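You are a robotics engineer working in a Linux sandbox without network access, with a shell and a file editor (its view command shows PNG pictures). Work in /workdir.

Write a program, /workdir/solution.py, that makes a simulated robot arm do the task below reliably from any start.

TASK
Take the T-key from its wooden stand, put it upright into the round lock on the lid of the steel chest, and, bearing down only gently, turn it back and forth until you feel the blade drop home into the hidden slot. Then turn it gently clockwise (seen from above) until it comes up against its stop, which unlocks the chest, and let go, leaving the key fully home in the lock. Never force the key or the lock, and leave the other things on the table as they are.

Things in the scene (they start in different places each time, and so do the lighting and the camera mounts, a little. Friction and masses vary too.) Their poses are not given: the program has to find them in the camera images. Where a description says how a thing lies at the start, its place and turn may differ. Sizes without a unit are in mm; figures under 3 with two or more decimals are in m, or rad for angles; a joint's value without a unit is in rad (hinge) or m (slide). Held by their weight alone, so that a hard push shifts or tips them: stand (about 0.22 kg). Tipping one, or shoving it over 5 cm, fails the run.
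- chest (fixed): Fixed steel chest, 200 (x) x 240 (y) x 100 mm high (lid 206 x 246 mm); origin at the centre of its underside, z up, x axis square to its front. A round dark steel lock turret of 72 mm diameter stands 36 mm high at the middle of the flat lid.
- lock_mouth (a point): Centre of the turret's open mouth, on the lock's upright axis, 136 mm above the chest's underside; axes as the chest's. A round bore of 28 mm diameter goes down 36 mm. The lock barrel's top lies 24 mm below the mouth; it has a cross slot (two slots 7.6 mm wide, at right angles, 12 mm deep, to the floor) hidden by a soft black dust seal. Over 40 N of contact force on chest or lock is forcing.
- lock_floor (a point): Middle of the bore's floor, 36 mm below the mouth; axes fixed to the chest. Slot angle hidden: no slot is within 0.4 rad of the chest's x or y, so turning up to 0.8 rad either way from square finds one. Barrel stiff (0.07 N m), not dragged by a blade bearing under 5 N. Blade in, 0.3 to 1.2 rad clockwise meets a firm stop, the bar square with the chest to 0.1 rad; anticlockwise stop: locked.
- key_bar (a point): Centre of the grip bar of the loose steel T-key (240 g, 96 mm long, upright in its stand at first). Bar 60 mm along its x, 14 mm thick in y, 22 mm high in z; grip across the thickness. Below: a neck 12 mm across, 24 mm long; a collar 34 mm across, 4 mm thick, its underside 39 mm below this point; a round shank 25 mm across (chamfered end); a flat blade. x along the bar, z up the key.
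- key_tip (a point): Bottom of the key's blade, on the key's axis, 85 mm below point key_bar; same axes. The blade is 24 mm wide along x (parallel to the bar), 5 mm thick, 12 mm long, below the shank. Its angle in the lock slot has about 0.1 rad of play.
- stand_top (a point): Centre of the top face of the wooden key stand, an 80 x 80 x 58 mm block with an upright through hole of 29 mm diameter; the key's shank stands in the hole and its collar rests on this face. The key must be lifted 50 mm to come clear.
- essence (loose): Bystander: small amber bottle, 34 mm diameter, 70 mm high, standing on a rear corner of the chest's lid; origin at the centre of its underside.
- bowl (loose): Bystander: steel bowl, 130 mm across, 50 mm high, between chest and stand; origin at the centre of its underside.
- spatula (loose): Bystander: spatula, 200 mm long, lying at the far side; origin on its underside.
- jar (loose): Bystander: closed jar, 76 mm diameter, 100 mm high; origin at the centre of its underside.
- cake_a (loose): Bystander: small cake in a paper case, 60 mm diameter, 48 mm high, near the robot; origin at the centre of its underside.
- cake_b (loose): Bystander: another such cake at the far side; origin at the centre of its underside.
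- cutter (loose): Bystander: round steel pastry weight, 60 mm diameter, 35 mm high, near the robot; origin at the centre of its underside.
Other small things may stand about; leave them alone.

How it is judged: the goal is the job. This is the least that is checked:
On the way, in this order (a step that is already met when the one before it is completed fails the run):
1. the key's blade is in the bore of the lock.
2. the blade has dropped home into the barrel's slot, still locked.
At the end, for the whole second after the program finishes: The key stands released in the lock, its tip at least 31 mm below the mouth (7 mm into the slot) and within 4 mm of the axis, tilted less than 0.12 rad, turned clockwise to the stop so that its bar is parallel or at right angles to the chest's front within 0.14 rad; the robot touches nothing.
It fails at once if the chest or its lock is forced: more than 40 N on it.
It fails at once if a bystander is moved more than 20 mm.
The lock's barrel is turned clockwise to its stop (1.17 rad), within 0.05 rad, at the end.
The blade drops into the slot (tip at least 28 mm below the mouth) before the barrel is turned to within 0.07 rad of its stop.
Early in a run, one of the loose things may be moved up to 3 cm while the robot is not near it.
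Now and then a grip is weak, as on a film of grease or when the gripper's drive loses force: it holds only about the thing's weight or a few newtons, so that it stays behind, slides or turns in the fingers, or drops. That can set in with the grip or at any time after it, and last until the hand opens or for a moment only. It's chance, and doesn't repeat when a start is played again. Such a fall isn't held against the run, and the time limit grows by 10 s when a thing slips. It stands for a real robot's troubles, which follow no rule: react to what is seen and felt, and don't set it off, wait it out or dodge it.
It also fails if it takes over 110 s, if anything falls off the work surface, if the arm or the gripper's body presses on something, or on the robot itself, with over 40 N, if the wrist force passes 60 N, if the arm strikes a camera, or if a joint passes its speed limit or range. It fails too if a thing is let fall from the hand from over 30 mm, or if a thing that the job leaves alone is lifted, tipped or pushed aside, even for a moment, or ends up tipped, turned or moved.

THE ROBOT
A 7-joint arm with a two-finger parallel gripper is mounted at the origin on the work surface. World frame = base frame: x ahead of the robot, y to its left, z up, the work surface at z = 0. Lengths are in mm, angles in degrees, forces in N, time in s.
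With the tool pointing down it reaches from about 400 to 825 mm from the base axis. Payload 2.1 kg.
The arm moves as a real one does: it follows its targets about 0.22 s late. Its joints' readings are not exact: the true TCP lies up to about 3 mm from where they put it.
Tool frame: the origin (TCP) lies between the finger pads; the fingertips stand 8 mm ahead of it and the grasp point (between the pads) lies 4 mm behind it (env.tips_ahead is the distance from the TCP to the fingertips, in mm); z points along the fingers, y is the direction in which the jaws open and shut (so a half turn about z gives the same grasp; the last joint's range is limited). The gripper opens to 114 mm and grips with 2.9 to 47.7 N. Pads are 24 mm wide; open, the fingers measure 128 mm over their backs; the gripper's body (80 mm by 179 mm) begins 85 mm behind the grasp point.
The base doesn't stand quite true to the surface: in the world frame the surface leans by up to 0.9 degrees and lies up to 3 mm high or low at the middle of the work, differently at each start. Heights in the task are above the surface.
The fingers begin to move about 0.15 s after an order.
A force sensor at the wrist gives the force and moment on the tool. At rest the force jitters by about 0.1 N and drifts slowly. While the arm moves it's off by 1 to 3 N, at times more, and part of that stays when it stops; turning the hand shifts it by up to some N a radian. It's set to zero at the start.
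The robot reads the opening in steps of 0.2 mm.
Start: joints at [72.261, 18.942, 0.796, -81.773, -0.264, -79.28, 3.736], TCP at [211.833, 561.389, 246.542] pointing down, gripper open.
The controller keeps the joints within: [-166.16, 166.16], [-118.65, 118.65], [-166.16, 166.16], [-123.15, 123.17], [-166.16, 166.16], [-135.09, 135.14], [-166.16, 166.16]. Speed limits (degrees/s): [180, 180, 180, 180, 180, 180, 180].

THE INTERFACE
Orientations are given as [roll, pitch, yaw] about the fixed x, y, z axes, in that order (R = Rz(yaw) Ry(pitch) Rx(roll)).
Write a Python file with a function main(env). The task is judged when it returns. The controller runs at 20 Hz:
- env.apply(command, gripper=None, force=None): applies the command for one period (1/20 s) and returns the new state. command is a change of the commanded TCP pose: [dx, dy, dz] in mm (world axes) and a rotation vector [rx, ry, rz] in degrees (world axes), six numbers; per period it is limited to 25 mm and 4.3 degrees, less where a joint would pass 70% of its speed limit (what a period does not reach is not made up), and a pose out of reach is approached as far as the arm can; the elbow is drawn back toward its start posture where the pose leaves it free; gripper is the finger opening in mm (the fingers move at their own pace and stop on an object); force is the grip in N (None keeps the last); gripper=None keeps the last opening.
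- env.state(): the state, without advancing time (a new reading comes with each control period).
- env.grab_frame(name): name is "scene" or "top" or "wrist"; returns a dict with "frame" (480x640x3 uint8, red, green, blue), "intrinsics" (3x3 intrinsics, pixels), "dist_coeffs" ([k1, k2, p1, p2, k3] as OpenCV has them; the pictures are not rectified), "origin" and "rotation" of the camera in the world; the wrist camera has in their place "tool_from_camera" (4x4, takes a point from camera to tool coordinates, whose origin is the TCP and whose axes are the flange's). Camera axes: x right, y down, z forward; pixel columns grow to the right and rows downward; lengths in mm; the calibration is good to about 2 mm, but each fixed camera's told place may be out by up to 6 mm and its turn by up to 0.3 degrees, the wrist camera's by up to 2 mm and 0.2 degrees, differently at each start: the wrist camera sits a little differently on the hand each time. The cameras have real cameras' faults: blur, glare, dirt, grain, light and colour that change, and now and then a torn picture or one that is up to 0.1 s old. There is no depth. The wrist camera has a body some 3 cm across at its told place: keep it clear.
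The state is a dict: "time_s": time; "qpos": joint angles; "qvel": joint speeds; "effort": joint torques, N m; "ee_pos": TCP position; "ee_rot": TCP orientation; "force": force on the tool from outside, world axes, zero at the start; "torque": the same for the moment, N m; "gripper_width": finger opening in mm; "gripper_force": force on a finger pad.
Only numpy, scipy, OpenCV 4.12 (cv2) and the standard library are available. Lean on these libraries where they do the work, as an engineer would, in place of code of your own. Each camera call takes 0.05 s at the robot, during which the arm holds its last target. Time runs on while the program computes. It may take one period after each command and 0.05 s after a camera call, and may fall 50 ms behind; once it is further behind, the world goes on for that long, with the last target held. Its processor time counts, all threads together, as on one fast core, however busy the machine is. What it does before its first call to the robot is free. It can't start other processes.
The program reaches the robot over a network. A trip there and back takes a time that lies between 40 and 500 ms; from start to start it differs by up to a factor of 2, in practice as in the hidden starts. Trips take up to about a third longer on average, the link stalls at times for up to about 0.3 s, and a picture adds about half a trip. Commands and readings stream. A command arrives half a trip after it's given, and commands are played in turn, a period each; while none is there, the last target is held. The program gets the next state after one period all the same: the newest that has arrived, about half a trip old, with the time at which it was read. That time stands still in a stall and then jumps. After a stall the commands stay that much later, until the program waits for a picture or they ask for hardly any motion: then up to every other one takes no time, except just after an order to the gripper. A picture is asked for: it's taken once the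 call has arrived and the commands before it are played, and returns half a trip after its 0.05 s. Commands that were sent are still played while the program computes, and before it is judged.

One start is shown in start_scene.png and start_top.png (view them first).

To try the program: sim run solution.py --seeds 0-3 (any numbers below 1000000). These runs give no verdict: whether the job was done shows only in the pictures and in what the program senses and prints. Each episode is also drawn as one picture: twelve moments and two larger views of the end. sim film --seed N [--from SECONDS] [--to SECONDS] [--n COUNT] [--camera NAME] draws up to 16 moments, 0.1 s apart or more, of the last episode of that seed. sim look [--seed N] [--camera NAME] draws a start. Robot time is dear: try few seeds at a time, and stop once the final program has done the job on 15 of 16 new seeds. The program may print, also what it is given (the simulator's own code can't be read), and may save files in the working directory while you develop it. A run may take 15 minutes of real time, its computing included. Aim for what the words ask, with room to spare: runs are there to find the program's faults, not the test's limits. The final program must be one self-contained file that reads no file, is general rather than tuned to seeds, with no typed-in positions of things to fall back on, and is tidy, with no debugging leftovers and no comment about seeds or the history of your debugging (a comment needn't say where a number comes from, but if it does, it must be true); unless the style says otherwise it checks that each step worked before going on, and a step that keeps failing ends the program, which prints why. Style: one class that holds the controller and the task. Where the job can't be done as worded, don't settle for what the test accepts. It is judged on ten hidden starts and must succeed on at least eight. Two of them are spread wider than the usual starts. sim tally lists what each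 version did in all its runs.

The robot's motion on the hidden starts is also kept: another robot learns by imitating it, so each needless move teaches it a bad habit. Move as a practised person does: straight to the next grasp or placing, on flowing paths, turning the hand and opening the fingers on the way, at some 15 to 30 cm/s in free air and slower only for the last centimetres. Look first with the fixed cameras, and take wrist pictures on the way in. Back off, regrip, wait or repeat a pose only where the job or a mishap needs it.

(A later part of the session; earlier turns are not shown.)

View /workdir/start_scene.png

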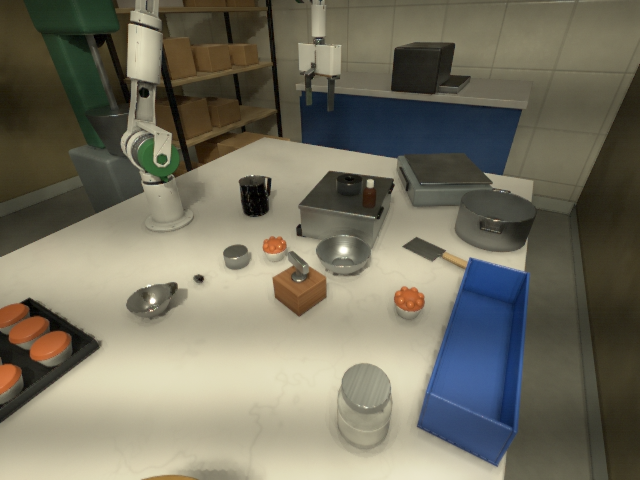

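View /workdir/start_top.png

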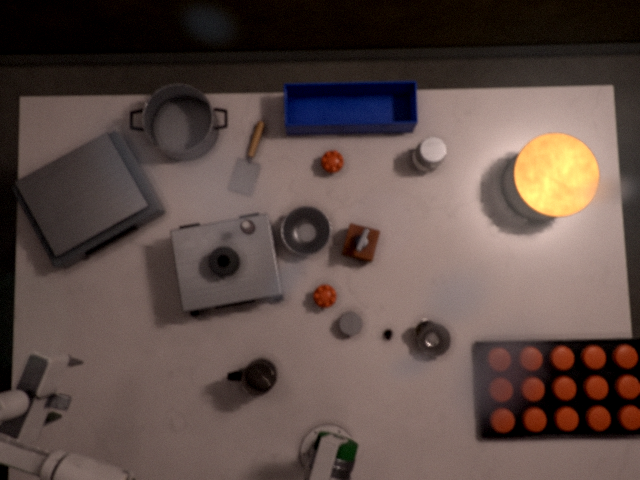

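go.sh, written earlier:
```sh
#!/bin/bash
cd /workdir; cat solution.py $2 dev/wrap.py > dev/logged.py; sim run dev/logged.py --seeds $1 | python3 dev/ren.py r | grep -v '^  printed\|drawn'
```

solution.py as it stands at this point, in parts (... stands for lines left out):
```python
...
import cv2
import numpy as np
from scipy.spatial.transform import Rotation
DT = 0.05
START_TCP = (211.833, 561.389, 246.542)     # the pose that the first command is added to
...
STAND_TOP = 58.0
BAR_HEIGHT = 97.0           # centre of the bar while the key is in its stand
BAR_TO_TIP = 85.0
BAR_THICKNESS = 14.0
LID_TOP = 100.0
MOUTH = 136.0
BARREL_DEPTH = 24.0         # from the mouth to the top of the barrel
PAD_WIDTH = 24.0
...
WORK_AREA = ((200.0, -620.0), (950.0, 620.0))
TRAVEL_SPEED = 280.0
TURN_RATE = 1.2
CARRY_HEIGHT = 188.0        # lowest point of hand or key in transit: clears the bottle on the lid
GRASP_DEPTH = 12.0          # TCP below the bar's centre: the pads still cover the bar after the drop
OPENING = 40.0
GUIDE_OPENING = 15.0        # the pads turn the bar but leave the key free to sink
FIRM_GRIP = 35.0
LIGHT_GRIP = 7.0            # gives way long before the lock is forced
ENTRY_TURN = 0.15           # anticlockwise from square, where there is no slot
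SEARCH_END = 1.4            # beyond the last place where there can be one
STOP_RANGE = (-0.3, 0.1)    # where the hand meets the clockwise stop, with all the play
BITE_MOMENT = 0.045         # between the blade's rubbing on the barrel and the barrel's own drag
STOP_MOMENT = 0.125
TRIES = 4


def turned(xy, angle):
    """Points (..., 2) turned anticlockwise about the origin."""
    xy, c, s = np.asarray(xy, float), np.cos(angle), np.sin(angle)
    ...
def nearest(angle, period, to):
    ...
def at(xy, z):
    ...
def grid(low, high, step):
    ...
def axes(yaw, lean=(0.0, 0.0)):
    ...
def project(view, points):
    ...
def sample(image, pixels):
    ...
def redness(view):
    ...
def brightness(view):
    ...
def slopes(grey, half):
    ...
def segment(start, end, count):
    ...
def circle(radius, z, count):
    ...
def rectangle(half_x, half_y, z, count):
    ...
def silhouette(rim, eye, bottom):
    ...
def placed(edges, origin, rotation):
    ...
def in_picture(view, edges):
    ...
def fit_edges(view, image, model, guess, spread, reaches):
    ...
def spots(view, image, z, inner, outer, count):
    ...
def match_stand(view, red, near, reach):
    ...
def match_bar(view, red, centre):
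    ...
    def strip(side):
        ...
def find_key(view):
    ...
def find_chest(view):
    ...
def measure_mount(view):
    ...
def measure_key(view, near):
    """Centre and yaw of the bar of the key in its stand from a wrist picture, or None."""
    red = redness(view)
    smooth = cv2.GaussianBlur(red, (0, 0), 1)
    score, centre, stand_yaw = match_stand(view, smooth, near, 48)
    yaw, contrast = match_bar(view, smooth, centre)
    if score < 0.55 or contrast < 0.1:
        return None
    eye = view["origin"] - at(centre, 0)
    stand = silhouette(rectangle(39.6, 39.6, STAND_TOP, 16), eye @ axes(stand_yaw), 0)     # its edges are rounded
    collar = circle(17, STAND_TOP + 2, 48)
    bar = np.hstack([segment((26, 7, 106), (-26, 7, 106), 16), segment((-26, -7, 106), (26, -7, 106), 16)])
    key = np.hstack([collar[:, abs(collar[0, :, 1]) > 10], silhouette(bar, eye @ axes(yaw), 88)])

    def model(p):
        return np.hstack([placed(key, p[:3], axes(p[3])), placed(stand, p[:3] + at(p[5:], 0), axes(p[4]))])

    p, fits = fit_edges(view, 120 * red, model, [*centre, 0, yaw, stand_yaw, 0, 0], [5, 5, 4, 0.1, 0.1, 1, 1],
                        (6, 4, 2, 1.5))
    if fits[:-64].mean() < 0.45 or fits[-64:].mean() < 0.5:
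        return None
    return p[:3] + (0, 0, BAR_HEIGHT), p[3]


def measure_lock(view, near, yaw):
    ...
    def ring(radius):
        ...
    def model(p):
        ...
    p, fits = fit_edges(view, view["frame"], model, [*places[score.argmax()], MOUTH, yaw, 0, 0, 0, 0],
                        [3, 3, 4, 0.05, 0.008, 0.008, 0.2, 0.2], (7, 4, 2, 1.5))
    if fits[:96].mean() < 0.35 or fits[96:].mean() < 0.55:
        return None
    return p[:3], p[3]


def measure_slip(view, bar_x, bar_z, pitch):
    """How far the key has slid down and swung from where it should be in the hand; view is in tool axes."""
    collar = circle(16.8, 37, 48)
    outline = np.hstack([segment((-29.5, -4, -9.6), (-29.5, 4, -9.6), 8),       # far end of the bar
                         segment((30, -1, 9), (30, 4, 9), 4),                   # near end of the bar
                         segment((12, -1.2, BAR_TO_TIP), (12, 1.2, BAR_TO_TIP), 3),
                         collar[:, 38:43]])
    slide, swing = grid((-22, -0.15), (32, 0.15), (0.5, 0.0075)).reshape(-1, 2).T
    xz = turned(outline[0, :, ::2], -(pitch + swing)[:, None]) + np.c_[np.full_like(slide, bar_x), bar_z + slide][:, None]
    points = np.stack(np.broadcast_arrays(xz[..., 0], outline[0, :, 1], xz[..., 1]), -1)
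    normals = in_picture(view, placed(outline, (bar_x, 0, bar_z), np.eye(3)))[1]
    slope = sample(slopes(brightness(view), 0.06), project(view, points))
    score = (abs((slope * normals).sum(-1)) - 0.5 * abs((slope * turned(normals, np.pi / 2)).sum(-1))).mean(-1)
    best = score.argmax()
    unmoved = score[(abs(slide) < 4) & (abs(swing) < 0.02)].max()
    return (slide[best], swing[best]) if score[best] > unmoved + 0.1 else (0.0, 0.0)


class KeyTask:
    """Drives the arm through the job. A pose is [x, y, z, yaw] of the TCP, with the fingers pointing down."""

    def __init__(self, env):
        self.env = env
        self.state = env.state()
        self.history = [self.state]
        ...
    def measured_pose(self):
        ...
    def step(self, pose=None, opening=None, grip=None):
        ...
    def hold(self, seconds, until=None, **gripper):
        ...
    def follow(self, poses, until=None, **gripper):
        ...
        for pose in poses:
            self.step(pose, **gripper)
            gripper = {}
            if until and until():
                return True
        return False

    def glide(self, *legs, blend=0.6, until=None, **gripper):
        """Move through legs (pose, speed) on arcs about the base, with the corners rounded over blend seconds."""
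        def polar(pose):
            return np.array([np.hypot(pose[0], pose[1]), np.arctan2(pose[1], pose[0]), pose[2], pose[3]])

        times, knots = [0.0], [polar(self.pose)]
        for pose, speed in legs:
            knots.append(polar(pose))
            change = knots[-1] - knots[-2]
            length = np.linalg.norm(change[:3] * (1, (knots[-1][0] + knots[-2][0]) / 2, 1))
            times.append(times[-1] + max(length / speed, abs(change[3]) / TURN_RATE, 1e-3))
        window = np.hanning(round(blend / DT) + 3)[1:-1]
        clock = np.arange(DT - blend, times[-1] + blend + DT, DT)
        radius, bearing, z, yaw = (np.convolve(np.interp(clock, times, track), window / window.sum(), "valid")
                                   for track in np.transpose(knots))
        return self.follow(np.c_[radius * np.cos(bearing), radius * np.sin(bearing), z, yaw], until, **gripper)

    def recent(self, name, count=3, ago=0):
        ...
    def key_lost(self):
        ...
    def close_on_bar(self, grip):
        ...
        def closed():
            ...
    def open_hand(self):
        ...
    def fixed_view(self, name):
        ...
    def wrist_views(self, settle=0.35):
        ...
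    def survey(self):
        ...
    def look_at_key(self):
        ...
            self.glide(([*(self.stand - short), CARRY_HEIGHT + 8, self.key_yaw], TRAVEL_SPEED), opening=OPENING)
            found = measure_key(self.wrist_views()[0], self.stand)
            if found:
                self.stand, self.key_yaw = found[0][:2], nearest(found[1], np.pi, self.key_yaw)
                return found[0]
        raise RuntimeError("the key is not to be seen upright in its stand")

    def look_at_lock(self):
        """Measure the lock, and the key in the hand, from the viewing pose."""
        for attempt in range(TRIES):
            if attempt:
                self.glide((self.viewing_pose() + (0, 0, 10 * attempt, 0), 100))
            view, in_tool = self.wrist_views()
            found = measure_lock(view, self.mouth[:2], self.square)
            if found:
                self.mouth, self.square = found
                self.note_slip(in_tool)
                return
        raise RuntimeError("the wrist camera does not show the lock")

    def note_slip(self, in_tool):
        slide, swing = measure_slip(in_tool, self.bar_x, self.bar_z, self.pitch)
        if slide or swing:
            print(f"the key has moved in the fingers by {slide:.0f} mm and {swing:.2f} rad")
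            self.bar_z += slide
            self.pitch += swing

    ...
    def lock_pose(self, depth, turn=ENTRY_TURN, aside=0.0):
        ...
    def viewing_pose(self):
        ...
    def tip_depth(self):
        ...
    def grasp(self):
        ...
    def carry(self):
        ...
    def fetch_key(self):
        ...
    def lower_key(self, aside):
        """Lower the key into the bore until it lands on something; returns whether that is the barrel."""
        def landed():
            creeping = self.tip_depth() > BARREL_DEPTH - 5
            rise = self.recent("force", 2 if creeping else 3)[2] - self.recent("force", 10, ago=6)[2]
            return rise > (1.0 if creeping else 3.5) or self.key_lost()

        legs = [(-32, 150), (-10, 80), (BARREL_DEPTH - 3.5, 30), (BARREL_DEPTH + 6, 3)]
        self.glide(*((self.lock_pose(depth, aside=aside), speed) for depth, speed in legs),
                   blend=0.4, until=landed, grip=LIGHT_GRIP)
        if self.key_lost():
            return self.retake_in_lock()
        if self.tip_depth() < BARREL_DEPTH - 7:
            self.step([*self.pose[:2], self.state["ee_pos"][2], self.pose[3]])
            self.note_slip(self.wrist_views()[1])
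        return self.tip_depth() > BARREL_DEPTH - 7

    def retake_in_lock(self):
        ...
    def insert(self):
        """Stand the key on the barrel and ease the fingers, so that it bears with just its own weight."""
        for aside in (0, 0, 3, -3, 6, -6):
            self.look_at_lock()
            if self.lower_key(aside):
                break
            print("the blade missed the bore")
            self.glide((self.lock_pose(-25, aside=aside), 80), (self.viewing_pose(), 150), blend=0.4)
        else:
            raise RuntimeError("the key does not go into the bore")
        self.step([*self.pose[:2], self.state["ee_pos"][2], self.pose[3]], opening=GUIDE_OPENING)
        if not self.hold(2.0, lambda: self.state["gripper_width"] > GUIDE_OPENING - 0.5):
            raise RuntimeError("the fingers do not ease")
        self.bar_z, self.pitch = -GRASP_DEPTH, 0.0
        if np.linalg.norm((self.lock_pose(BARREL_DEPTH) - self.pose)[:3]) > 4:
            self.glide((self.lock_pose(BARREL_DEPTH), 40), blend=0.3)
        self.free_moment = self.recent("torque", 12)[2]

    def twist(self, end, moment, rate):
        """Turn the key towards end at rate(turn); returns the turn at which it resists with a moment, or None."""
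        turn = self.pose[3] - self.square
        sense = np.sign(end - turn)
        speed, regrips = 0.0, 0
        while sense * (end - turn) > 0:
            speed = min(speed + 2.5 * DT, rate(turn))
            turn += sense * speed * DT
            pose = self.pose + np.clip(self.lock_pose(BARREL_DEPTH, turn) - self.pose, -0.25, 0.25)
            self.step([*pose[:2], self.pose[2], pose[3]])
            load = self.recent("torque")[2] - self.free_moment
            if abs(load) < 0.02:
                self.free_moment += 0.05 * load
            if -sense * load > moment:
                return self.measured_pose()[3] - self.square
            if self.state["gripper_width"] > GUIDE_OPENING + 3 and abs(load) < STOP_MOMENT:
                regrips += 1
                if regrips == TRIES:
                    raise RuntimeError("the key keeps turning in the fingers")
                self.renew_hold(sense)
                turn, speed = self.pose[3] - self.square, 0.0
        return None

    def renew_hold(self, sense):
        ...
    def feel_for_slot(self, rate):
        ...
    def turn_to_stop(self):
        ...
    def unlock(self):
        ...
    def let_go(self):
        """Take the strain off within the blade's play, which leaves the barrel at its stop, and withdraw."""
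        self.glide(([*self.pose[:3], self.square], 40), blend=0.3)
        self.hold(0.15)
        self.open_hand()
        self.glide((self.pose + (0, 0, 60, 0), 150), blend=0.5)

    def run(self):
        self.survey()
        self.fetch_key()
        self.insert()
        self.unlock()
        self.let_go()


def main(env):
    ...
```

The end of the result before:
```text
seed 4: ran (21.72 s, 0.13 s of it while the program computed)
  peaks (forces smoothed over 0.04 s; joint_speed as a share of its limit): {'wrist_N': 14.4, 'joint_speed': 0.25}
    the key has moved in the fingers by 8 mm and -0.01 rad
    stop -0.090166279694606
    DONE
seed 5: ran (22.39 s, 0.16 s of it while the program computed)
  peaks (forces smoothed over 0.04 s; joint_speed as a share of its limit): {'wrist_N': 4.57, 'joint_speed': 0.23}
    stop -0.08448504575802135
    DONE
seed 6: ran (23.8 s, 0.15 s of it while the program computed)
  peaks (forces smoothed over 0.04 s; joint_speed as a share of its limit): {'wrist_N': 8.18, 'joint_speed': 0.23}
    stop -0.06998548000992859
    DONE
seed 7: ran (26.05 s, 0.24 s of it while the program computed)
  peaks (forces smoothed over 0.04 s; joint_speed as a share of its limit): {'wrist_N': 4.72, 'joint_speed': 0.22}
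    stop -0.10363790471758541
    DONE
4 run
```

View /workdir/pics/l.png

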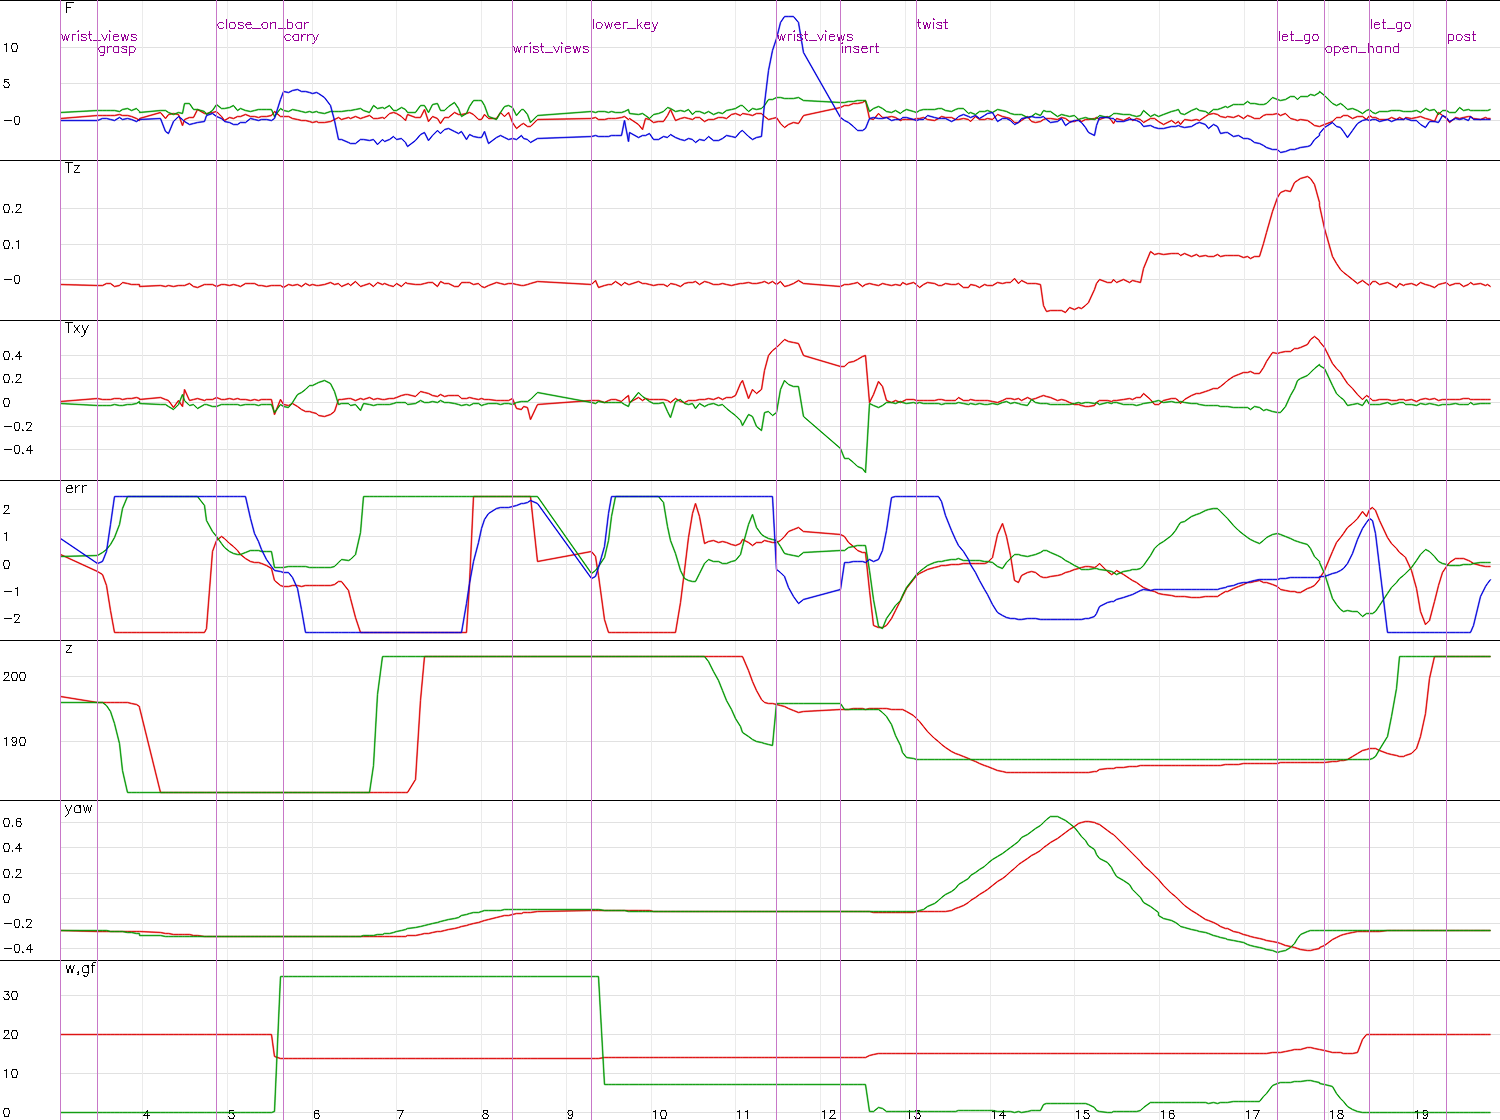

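```bash
cd /workdir; cat > dev/summ.py <<'E'
import sys,pickle,time; sys.path.insert(0,'.')
import solution as S
from solution import *
np.set_printoptions(suppress=True,linewidth=200,precision=2)
def views(f,st,shift):
    m=np.asarray(f['tool_from_camera']); t=dict(f,origin=m[:3,3]+shift,axes=m[:3,:3]); H=Rotation.from_euler('xyz',st['ee_rot'],degrees=True).as_matrix()
    return dict(f,origin=st['ee_pos']+H@t['origin'],axes=H@t['axes']),t
def final(v,mouth,sq):
    col=circle(17,-37,40); col=col[:,abs(col[0,:,1])>11]
    E=np.hstack([segment((-29.6,-4,9.6),(-29.6,4,9.6),8),segment((30,-4,-9),(30,4,-9),8),segment((-24,-7,9),(24,-7,9),12),segment((-24,7,-7),(24,7,-7),12),col])
    G=slopes(brightness(v),.06); best=(-9,)
    for dz in np.arange(-4,16,1.):
        for a in np.arange(-.2,.21,.02):
            Ep=placed(E,mouth+(0,0,49+dz),axes(sq+a)); n=in_picture(v,Ep)[1]; o=at(grid(-2.5,2.5,.5).reshape(-1,1,2),0)
            g=sample(G,project(v,Ep[0]+o)); sc=(abs((g*n).sum(-1))-.5*abs((g*turned(n,np.pi/2)).sum(-1))).mean(-1)
            if sc.max()>best[0]: best=(sc.max(),36-dz,a,*o[sc.argmax(),0,:2])
    return np.array(best)
ims=[]
for s in sys.argv[1:]:
    d=pickle.load(open(f'data/r{s}.pkl','rb')); L=d['log']; T=d['task']; sh=T['mount_shift']
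    W=[(f,st) for n,f,st in d['pics'] if n=='wrist']
    tg=lambda *t:[l for l in L if l['tag'] in t]
    k=measure_key(views(*W[1],sh)[0],T['stand']); g=tg('close_on_bar')[-1]; bz=g['ee_pos'][2]-k[0][2]
    lo=tg('lower_key'); 
    if not lo or not tg('twist'): print(s,'incomplete'); continue
    hang=np.median([l['force'][2] for l in lo[-60:-20]]); zc=lo[-1]['ee_pos'][2]
    i=L.index(lo[-1]) if False else max(j for j,l in enumerate(L) if l['tag']=='lower_key')
    pk=max(l['force'][2] for l in L[i-3:i+20])-hang; tw=tg('twist','let_go')
    tz=np.array([l['torque'][2] for l in tw])-T['free_moment']; fz=np.array([l['force'][2] for l in tw])
    v=views(*W[-1],sh)[0]; fin=final(v,T['mouth'],T['square']); th=np.radians([l['ee_rot'][2] for l in tw])-T['square']
    print(s,'bar z %.1f mouth %.1f contact depth %.1f hang %.1f land %.1f N | Tz %.2f %.2f Fz %.1f %.1f | max turn %.2f | end score %.2f depth %.0f yaw %.2f xy %.1f %.1f | t %.1f'%(k[0][2],T['mouth'][2],T['mouth'][2]-(zc-bz-85),hang,pk,tz.min(),tz.max(),fz.min(),fz.max(),th.max(),*fin,tg('let_go')[-1]['time_s'] if tg('let_go') else 0))
    Z=lambda im:cv2.resize((255*(im/255.)**.7).astype(np.uint8)[:,:,::-1],None,fx=1.8,fy=1.8,interpolation=cv2.INTER_CUBIC)
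    ims.append(np.vstack([Z(W[1][0]['frame'][140:250,260:390]),Z(W[2][0]['frame'][150:350,260:390]),Z(W[-1][0]['frame'][180:310,260:390])]))
ims+=[ims[0]*0]*(-len(ims)%8 if len(ims)>8 else 0)
cv2.imwrite('pics/w.png',np.vstack([np.hstack(ims[i:i+8]) for i in range(0,len(ims),8)]))
E
python3 dev/summ.py 4 5 6 7
```

View /workdir/pics/w.png

```text
4 bar z 100.4 mouth 138.2 contact depth 15.5 hang -2.3 land 16.5 N | Tz -0.08 0.30 Fz -4.4 1.1 | max turn 0.87 | end score 0.47 depth 39 yaw 0.04 xy -0.5 2.5 | t 19.3
5 bar z 93.5 mouth 135.3 contact depth 21.5 hang -2.8 land 7.3 N | Tz -0.07 0.28 Fz -1.6 1.0 | max turn 1.00 | end score 0.62 depth 40 yaw -0.00 xy 0.0 1.5 | t 20.1
6 bar z 98.3 mouth 139.7 contact depth 24.4 hang -2.7 land 8.5 N | Tz -0.13 0.29 Fz -0.5 5.7 | max turn 1.09 | end score 0.44 depth 36 yaw -0.04 xy 2.0 1.5 | t 21.5
7 bar z 97.9 mouth 141.5 contact depth 23.0 hang -2.4 land 7.1 N | Tz -0.09 0.28 Fz -1.2 4.5 | max turn 1.42 | end score 0.54 depth 39 yaw -0.04 xy -1.0 0.0 | t 23.6
```

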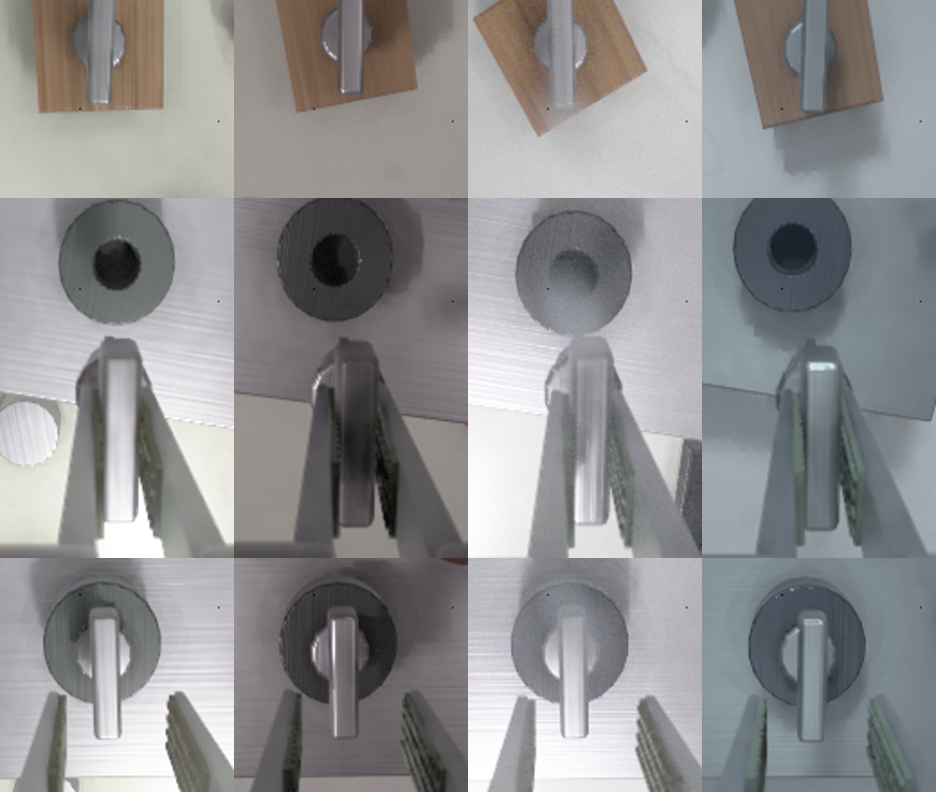

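```bash
cd /workdir; python3 - <<'E'
import pickle,numpy as np
np.set_printoptions(suppress=True,linewidth=250,precision=2)
for s in (4,5,6,7):
    d=pickle.load(open(f'data/r{s}.pkl','rb')); L=[l for l in d['log'] if l['tag']=='lower_key'][:24]
    for k in ('gripper_force','gripper_width'): print(s,np.array([l[k] for l in L]))
    print(np.array([l['force'][2] for l in L]).round(1))
    L=[l for l in d['log'] if l['tag']=='carry']; print(np.array([l['force'][2] for l in L]).round(1)[:45], {l['gripper_width'] for l in L})
E
cat > dev/t.py <<'E'
import sys; sys.argv=sys.argv[:1]
src=open('dev/summ.py').read().split('ims=[]')[0]; exec(src)
exec(open('solution.py').read().split('def measure_slip')[1].split('class KeyTask')[0].join(['def ms','']).replace("return (slide[best], swing[best]) if score[best] > unmoved + 0.1 else (0.0, 0.0)","return np.array([slide[best],swing[best],score[best],unmoved])"))
for s in (4,5,6,7):
    d=pickle.load(open(f'data/r{s}.pkl','rb')); L=d['log']; T=d['task']; sh=T['mount_shift']
    W=[(f,st) for n,f,st in d['pics'] if n=='wrist']
    k=measure_key(views(*W[1],sh)[0],T['stand']); g=[l for l in L if l['tag']=='close_on_bar'][-1]; bz=g['ee_pos'][2]-k[0][2]
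    for w in W[2:-1]: print(s,T['bar_x'],bz,ms(views(*w,sh)[1],T['bar_x'],bz,0))
E
python3 dev/t.py
```

```text
4 [34.99 34.99 34.99  7.04  7.    7.    7.    7.    7.    7.    7.    7.    7.    7.    7.    7.    7.    7.    7.    7.    7.    7.    7.    7.  ]
4 [13.86 13.86 13.86 14.03 14.03 14.03 14.03 14.03 14.03 14.03 14.03 14.03 14.03 14.03 14.03 14.03 14.03 14.03 14.03 14.03 14.03 14.03 14.03 14.03]
[-2.3 -2.2 -2.2 -2.2 -2.3 -2.1 -2.1 -2.1 -0.  -2.9 -1.8 -2.4 -2.1 -2.2 -1.8 -2.6 -2.7 -2.3 -2.4 -2.  -2.4 -2.6 -2.8 -2.6]
[ 3.9  3.8  4.1  4.1  4.   3.9  3.8  3.7  3.7  3.6  3.1  2.  -0.1 -2.6 -2.7 -3.  -3.2 -3.3 -2.6 -2.6 -2.8 -2.7 -3.4 -2.6 -2.9 -2.7 -2.3 -2.7 -2.5 -3.1 -3.6 -2.8 -2.  -1.7 -2.8 -2.1 -1.4 -1.8 -1.3 -1.1 -1.5 -1.8 -1.6 -2.7 -2. ] {13.861}
5 [34.99 34.99 34.99  7.    7.    7.    7.    7.    7.    7.    7.    7.    7.    7.    7.    7.    7.    7.    7.    7.    7.    7.    7.    7.  ]
5 [13.86 13.86 13.86 14.03 14.03 14.03 14.03 14.03 14.03 14.03 14.03 14.03 14.03 14.03 14.03 14.03 14.03 14.03 14.03 14.03 14.03 14.03 14.03 14.03]
[-2.8 -2.7 -2.6 -2.6 -2.9 -2.7 -2.8 -2.8 -2.8 -2.8 -2.9 -3.  -3.1 -2.9 -2.5 -2.5 -2.9 -2.3 -3.  -2.2 -2.1 -3.3 -3.1 -2.8]
[ 0.9  0.5 -0.3 -1.1 -1.5 -2.2 -2.4 -3.2 -3.1 -3.2 -3.5 -3.3 -3.5 -3.7 -3.3 -3.3 -3.  -3.4 -3.3 -3.3 -3.6 -3.1 -4.2 -3.4 -3.2 -3.3 -4.5 -3.  -3.  -3.5 -2.3 -2.7 -3.  -2.2 -2.1 -2.4 -2.3 -1.6 -2.6 -2.6 -2.5 -1.7 -2.6 -2.5 -2.9] {13.861}
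6 [35. 35. 35. 35. 35.  7.  7.  7.  7.  7.  7.  7.  7.  7.  7.  7.  7.  7.  7.  7.  7.  7.  7.  7.]
6 [13.86 13.86 13.86 13.86 13.86 14.03 14.03 14.03 14.03 14.03 14.03 14.03 14.03 14.03 14.03 14.03 14.03 14.03 14.03 14.03 14.03 14.03 14.03 14.03]
[-2.9 -2.9 -2.9 -2.9 -3.  -2.9 -2.7 -2.7 -2.9 -2.6 -2.4 -2.2 -2.7 -2.4 -2.4 -2.7 -2.4 -3.  -2.5 -2.9 -1.9 -2.6 -3.2 -3.1]
[ 3.1  4.   4.1  4.   3.8  3.4  2.9  2.1  1.1  0.1 -2.8 -3.5 -3.2 -3.4 -3.9 -3.8 -3.5 -2.7 -2.8 -3.  -2.5 -2.8 -2.8 -3.1 -3.1 -3.6 -3.9 -1.8 -2.4 -2.6 -2.3 -3.7 -3.5 -2.7 -2.7 -1.6 -2.4 -2.3 -2.1 -1.5 -2.7 -3.5 -3.1 -3.3 -2.2] {13.861}
7 [35. 35. 35.  7.  7.  7.  7.  7.  7.  7.  7.  7.  7.  7.  7.  7.  7.  7.  7.  7.  7.  7.  7.  7.]
7 [13.86 13.86 13.86 14.03 14.03 14.03 14.03 14.03 14.03 14.03 14.03 14.03 14.03 14.03 14.03 14.03 14.03 14.03 14.03 14.03 14.03 14.03 14.03 14.03]
[-2.2 -2.4 -2.4 -2.  -2.8 -2.5 -2.4 -2.2 -2.5 -2.1 -2.3 -2.4 -2.3 -2.7 -2.6 -2.4 -2.6 -3.  -2.8 -2.1 -2.4 -2.4 -2.4 -1.6]
[ 3.1  2.9  2.5  2.1  2.   1.3  1.2  0.5 -0.3 -1.4 -2.1 -2.2 -2.3 -3.  -3.4 -2.7 -2.4 -2.9 -3.6 -2.7 -2.7 -2.5 -2.4 -2.2 -2.4 -3.5 -2.1 -2.4 -2.5 -2.6 -2.4 -2.1 -1.8 -3.  -3.1 -3.  -2.8 -2.7 -1.5 -2.4 -3.2 -2.2 -2.4 -1.9 -2.2] {13.861}
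4 0.735536710395239 -12.000270007224202 [ 3.   -0.01  0.59  0.59]
4 0.735536710395239 -12.000270007224202 [ 8.5  -0.01  0.54  0.31]
5 0.09565273284338725 -13.255671300973162 [ 3.5  -0.08  0.63  0.6 ]
6 0.6051439398953531 -12.223992675711571 [3.   0.04 0.42 0.4 ]
7 0.09013025374637576 -12.488405789758104 [1.   0.   0.61 0.61]
```

```bash
cd /workdir; python3 - <<'E'
s=open('solution.py').read()
def rep(a,b):
    global s
    assert s.count(a)==1,a
    s=s.replace(a,b)
rep("LIGHT_GRIP = 7.0 ","LIGHT_GRIP = 6.0 ")
rep("STOP_RANGE = (-0.3, 0.1)    # where the hand meets the clockwise stop, with all the play","STOP_RANGE = (-0.3, 0.0)    # where the hand can meet the clockwise stop, with all the play")
rep("STOP_MOMENT = 0.125","STOP_MOMENT = 0.115\nJAM_MOMENT = 0.2")
rep("39.6, 39.6","39.7, 39.7")
rep("segment((-29.5, -4, -9.6), (-29.5, 4, -9.6), 8),       #","segment((-29, -4, -9), (-29, 4, -9), 8),               #")
rep('''def measure_slip(view, bar_x, bar_z, pitch):''','''def measure_slip(view, bar_x, bar_z, pitch, max_swing):''')
rep("grid((-22, -0.15), (32, 0.15), (0.5, 0.0075))","grid((-22, -max_swing), (32, max_swing), (0.5, 0.01))")
rep('''    best = score.argmax()
    unmoved = score[(abs(slide) < 4) & (abs(swing) < 0.02)].max()
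    return (slide[best], swing[best]) if score[best] > unmoved + 0.1 else (0.0, 0.0)''','''    score -= 0.5 * abs(swing)
    best = score.argmax()
    unmoved = score[(abs(slide) < 3) & (abs(swing) < 0.015)].max()
    return (slide[best], swing[best]) if score[best] > unmoved + 0.08 else (0.0, 0.0)''')
rep('''    def glide(self, *legs, blend=0.6, until=None, **gripper):
        """Move through legs''','''    def path(self, legs, blend):
        """Poses through legs''')
rep('''        return self.follow(np.c_[radius * np.cos(bearing), radius * np.sin(bearing), z, yaw], until, **gripper)
''','''        return np.c_[radius * np.cos(bearing), radius * np.sin(bearing), z, yaw]

    def glide(self, *legs, blend=0.6, until=None, **gripper):
        return self.follow(self.path(legs, blend), until, **gripper)
''')
rep('''    def look_at_lock(self):
        """Measure the lock, and the key in the hand, from the viewing pose."""''','''    def look_at_lock(self, knocked):
        """Measure the lock, and the key in the hand, from the viewing pose."""''')
rep('''                self.note_slip(in_tool)''','''                self.note_slip(in_tool, knocked)''')
rep('''    def note_slip(self, in_tool):
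        slide, swing = measure_slip(in_tool, self.bar_x, self.bar_z, self.pitch)''','''    def note_slip(self, in_tool, knocked=False):
        """Bring the key's place in the hand up to date. It hangs upright unless it has been knocked."""
        slide, swing = measure_slip(in_tool, self.bar_x, self.bar_z, self.pitch, 0.25 if knocked else 0.0)''')
rep('''        legs = [(-32, 150), (-10, 80), (BARREL_DEPTH - 3.5, 30), (BARREL_DEPTH + 6, 3)]
        self.glide(*((self.lock_pose(depth, aside=aside), speed) for depth, speed in legs),
                   blend=0.4, until=landed, grip=LIGHT_GRIP)
''','''        legs = [(-32, 150), (-10, 80), (BARREL_DEPTH - 4, 30), (BARREL_DEPTH + 6, 3)]
        poses = self.path([(self.lock_pose(depth, aside=aside), speed) for depth, speed in legs], blend=0.4)
        clear = poses[:, 2] > self.lock_pose(-8)[2]
        if not self.follow(poses[clear], landed, grip=FIRM_GRIP):
            self.follow(poses[~clear], landed, grip=LIGHT_GRIP)
''')
rep('''        for aside in (0, 0, 3, -3, 6, -6):
            self.look_at_lock()''','''        for attempt, aside in enumerate((0, 0, 3, -3, 6, -6)):
            self.look_at_lock(knocked=attempt > 0)''')
rep("self.state[\"ee_pos\"][2], self.pose[3]], opening=GUIDE_OPENING)","self.state[\"ee_pos\"][2], self.pose[3]], opening=GUIDE_OPENING, grip=LIGHT_GRIP)")
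a=s.index("    def twist("); b=s.index("    def run(self)")
s=s[:a]+'''    def twist(self, end, rate, moment):
        """Turn the key towards end at rate(turn); returns whether it resisted with moment(turn) on the way."""
        turn = self.pose[3] - self.square
        sense = np.sign(end - turn)
        speed, regrips = 0.0, 0
        while sense * (end - turn) > 0:
            speed = min(speed + 2.5 * DT, rate(turn))
            turn += sense * speed * DT
            centring = np.clip((self.lock_pose(BARREL_DEPTH, turn) - self.pose)[:2], -0.25, 0.25)
            self.step([*(self.pose[:2] + centring), self.pose[2], self.square + turn])
            load = self.recent("torque")[2] - self.free_moment
            if abs(load) < 0.02:
                self.free_moment += 0.05 * load
            if -sense * load > moment(self.measured_pose()[3] - self.square):
                return True
            if self.state["gripper_width"] > GUIDE_OPENING + 3.5:
                regrips += 1
                if regrips == TRIES:
                    raise RuntimeError("the key keeps turning in the fingers")
                self.renew_hold(sense, LIGHT_GRIP + regrips)
                turn, speed = self.pose[3] - self.square, 0.0
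        return False

    def renew_hold(self, sense, grip):
        """The bar has prised the fingers apart: open them, turn back to the bar and close in again."""
        print("the fingers gave way")
        lag = (self.state["gripper_width"] - BAR_THICKNESS) / PAD_WIDTH
        self.glide(([*self.pose[:3], self.measured_pose()[3] - sense * lag], 40), blend=0.3, opening=OPENING)
        self.open_hand()
        self.hold(2.0, lambda: self.state["gripper_width"] < GUIDE_OPENING + 0.5, opening=GUIDE_OPENING, grip=grip)

    def feel_for_slot(self, rate):
        """Turn forth and back; returns whether the blade has dropped in and taken hold of the barrel."""
        ends = (SEARCH_END + 0.4 * rate, 0.0)       # the readings trail the commands by about 0.4 s
        return any(self.twist(end, lambda _: rate, lambda _: BITE_MOMENT) for end in ends)

    def turn_to_stop(self):
        """Turn clockwise, slowing as the key comes square; returns whether it met the stop there."""
        resisted = self.twist(STOP_RANGE[0] - 0.08, lambda turn: np.clip(0.16 + 2 * turn, 0.16, 0.7),
                              lambda turn: STOP_MOMENT if turn < STOP_RANGE[1] else JAM_MOMENT)
        return resisted and self.measured_pose()[3] - self.square < STOP_RANGE[1]

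    def unlock(self):
        for rate in (0.5, 0.35, 0.25):
            if self.feel_for_slot(rate) and self.turn_to_stop():
                return
            print("the blade has not gone home yet")
        raise RuntimeError("the key does not find the slot and the stop")

    def let_go(self):
        self.open_hand()
        self.glide((self.pose + (0, 0, 60, 0), 150), blend=0.5)

'''+s[b:]
open('solution.py','w').write(s)
E
dev/go.sh 8-19;  python3 dev/summ.py $(seq 8 19)
```

View /workdir/pics/w.png

```text
seed 8: ran (22.81 s, 0.1 s of it while the program computed)
  peaks (forces smoothed over 0.04 s; joint_speed as a share of its limit): {'wrist_N': 5.53, 'joint_speed': 0.21}
    DONE
seed 9: ran (24.31 s, 0.1 s of it while the program computed)
  peaks (forces smoothed over 0.04 s; joint_speed as a share of its limit): {'wrist_N': 3.42, 'joint_speed': 0.22}
    DONE
seed 10: ran (45.37 s, 0.25 s of it while the program computed)
  peaks (forces smoothed over 0.04 s; joint_speed as a share of its limit): {'wrist_N': 10.94, 'joint_speed': 0.22}
    the blade missed the bore
    the blade missed the bore
    the blade missed the bore
    the blade missed the bore
    DONE
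seed 11: ran (23.02 s, 0.15 s of it while the program computed)
  peaks (forces smoothed over 0.04 s; joint_speed as a share of its limit): {'wrist_N': 4.85, 'joint_speed': 0.22}
    DONE
seed 12: ran (16.04 s, 0.17 s of it while the program computed)
  peaks (forces smoothed over 0.04 s; joint_speed as a share of its limit): {'wrist_N': 3.45, 'joint_speed': 0.28}
    STOPPED the wrist camera does not show the lock
seed 13: ran (17.31 s, 0.09 s of it while the program computed)
  peaks (forces smoothed over 0.04 s; joint_speed as a share of its limit): {'wrist_N': 3.19, 'joint_speed': 0.29}
    STOPPED the wrist camera does not show the lock
seed 14: ran (25.79 s, 0.1 s of it while the program computed)
  peaks (forces smoothed over 0.04 s; joint_speed as a share of its limit): {'wrist_N': 6.06, 'joint_speed': 0.23}
    DONE
seed 15: ran (22.82 s, 0.09 s of it while the program computed)
  peaks (forces smoothed over 0.04 s; joint_speed as a share of its limit): {'wrist_N': 4.74, 'joint_speed': 0.23}
    DONE
seed 16: ran (24.85 s, 0.13 s of it while the program computed)
  peaks (forces smoothed over 0.04 s; joint_speed as a share of its limit): {'wrist_N': 4.61, 'joint_speed': 0.21}
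    DONE
seed 17: ran (23.34 s, 0.1 s of it while the program computed)
  peaks (forces smoothed over 0.04 s; joint_speed as a share of its limit): {'wrist_N': 7.91, 'joint_speed': 0.26}
    DONE
seed 18: ran (17.15 s, 0.12 s of it while the program computed)
  peaks (forces smoothed over 0.04 s; joint_speed as a share of its limit): {'wrist_N': 6.42, 'joint_speed': 0.14}
    STOPPED the wrist camera does not show the lock
seed 19: ran (23.94 s, 0.08 s of it while the program computed)
  peaks (forces smoothed over 0.04 s; joint_speed as a share of its limit): {'wrist_N': 4.12, 'joint_speed': 0.23}
    DONE
12 run
8 bar z 95.7 mouth 133.9 contact depth 23.1 hang -2.2 land 6.4 N | Tz -0.08 0.19 Fz -0.9 4.2 | max turn 1.22 | end score 0.58 depth 35 yaw 0.06 xy -0.5 0.0 | t 20.4
9 bar z 95.7 mouth 131.9 contact depth 22.5 hang -2.2 land 5.3 N | Tz -0.25 0.17 Fz -1.6 0.8 | max turn 1.47 | end score 0.54 depth 36 yaw 0.04 xy -1.5 0.5 | t 22.0
10 bar z 99.5 mouth 134.4 contact depth 29.1 hang -2.0 land 2.3 N | Tz -0.21 0.17 Fz -1.1 4.5 | max turn 1.47 | end score 0.59 depth 37 yaw 0.06 xy -1.5 0.5 | t 42.8
11 bar z 94.6 mouth 133.7 contact depth 21.5 hang -2.6 land 6.5 N | Tz -0.22 0.18 Fz -1.2 3.3 | max turn 1.50 | end score 0.56 depth 37 yaw -0.02 xy -2.5 -0.5 | t 20.6
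12 incomplete
13 incomplete
14 bar z 97.8 mouth 133.1 contact depth 22.0 hang -2.9 land 6.4 N | Tz -0.09 0.20 Fz -1.1 5.2 | max turn 1.40 | end score 0.63 depth 35 yaw 0.06 xy -1.0 1.5 | t 23.2
15 bar z 91.9 mouth 134.2 contact depth 22.0 hang -2.6 land 6.4 N | Tz -0.07 0.17 Fz -0.9 1.4 | max turn 0.95 | end score 0.63 depth 40 yaw 0.08 xy -2.0 2.5 | t 20.5
16 bar z 98.6 mouth 140.4 contact depth 25.2 hang -2.0 land 4.5 N | Tz -0.04 0.20 Fz -2.1 2.0 | max turn 1.57 | end score 0.57 depth 38 yaw -0.04 xy -1.0 -2.5 | t 22.6
17 bar z 99.5 mouth 137.1 contact depth 27.5 hang -1.8 land 4.6 N | Tz -0.09 0.15 Fz -0.9 6.9 | max turn 1.07 | end score 0.53 depth 35 yaw 0.04 xy 2.0 2.5 | t 21.0
18 incomplete
19 bar z 98.1 mouth 137.1 contact depth 21.8 hang -2.7 land 6.9 N | Tz -0.10 0.21 Fz -2.4 2.3 | max turn 1.13 | end score 0.60 depth 36 yaw 0.04 xy 0.0 0.0 | t 21.4
```

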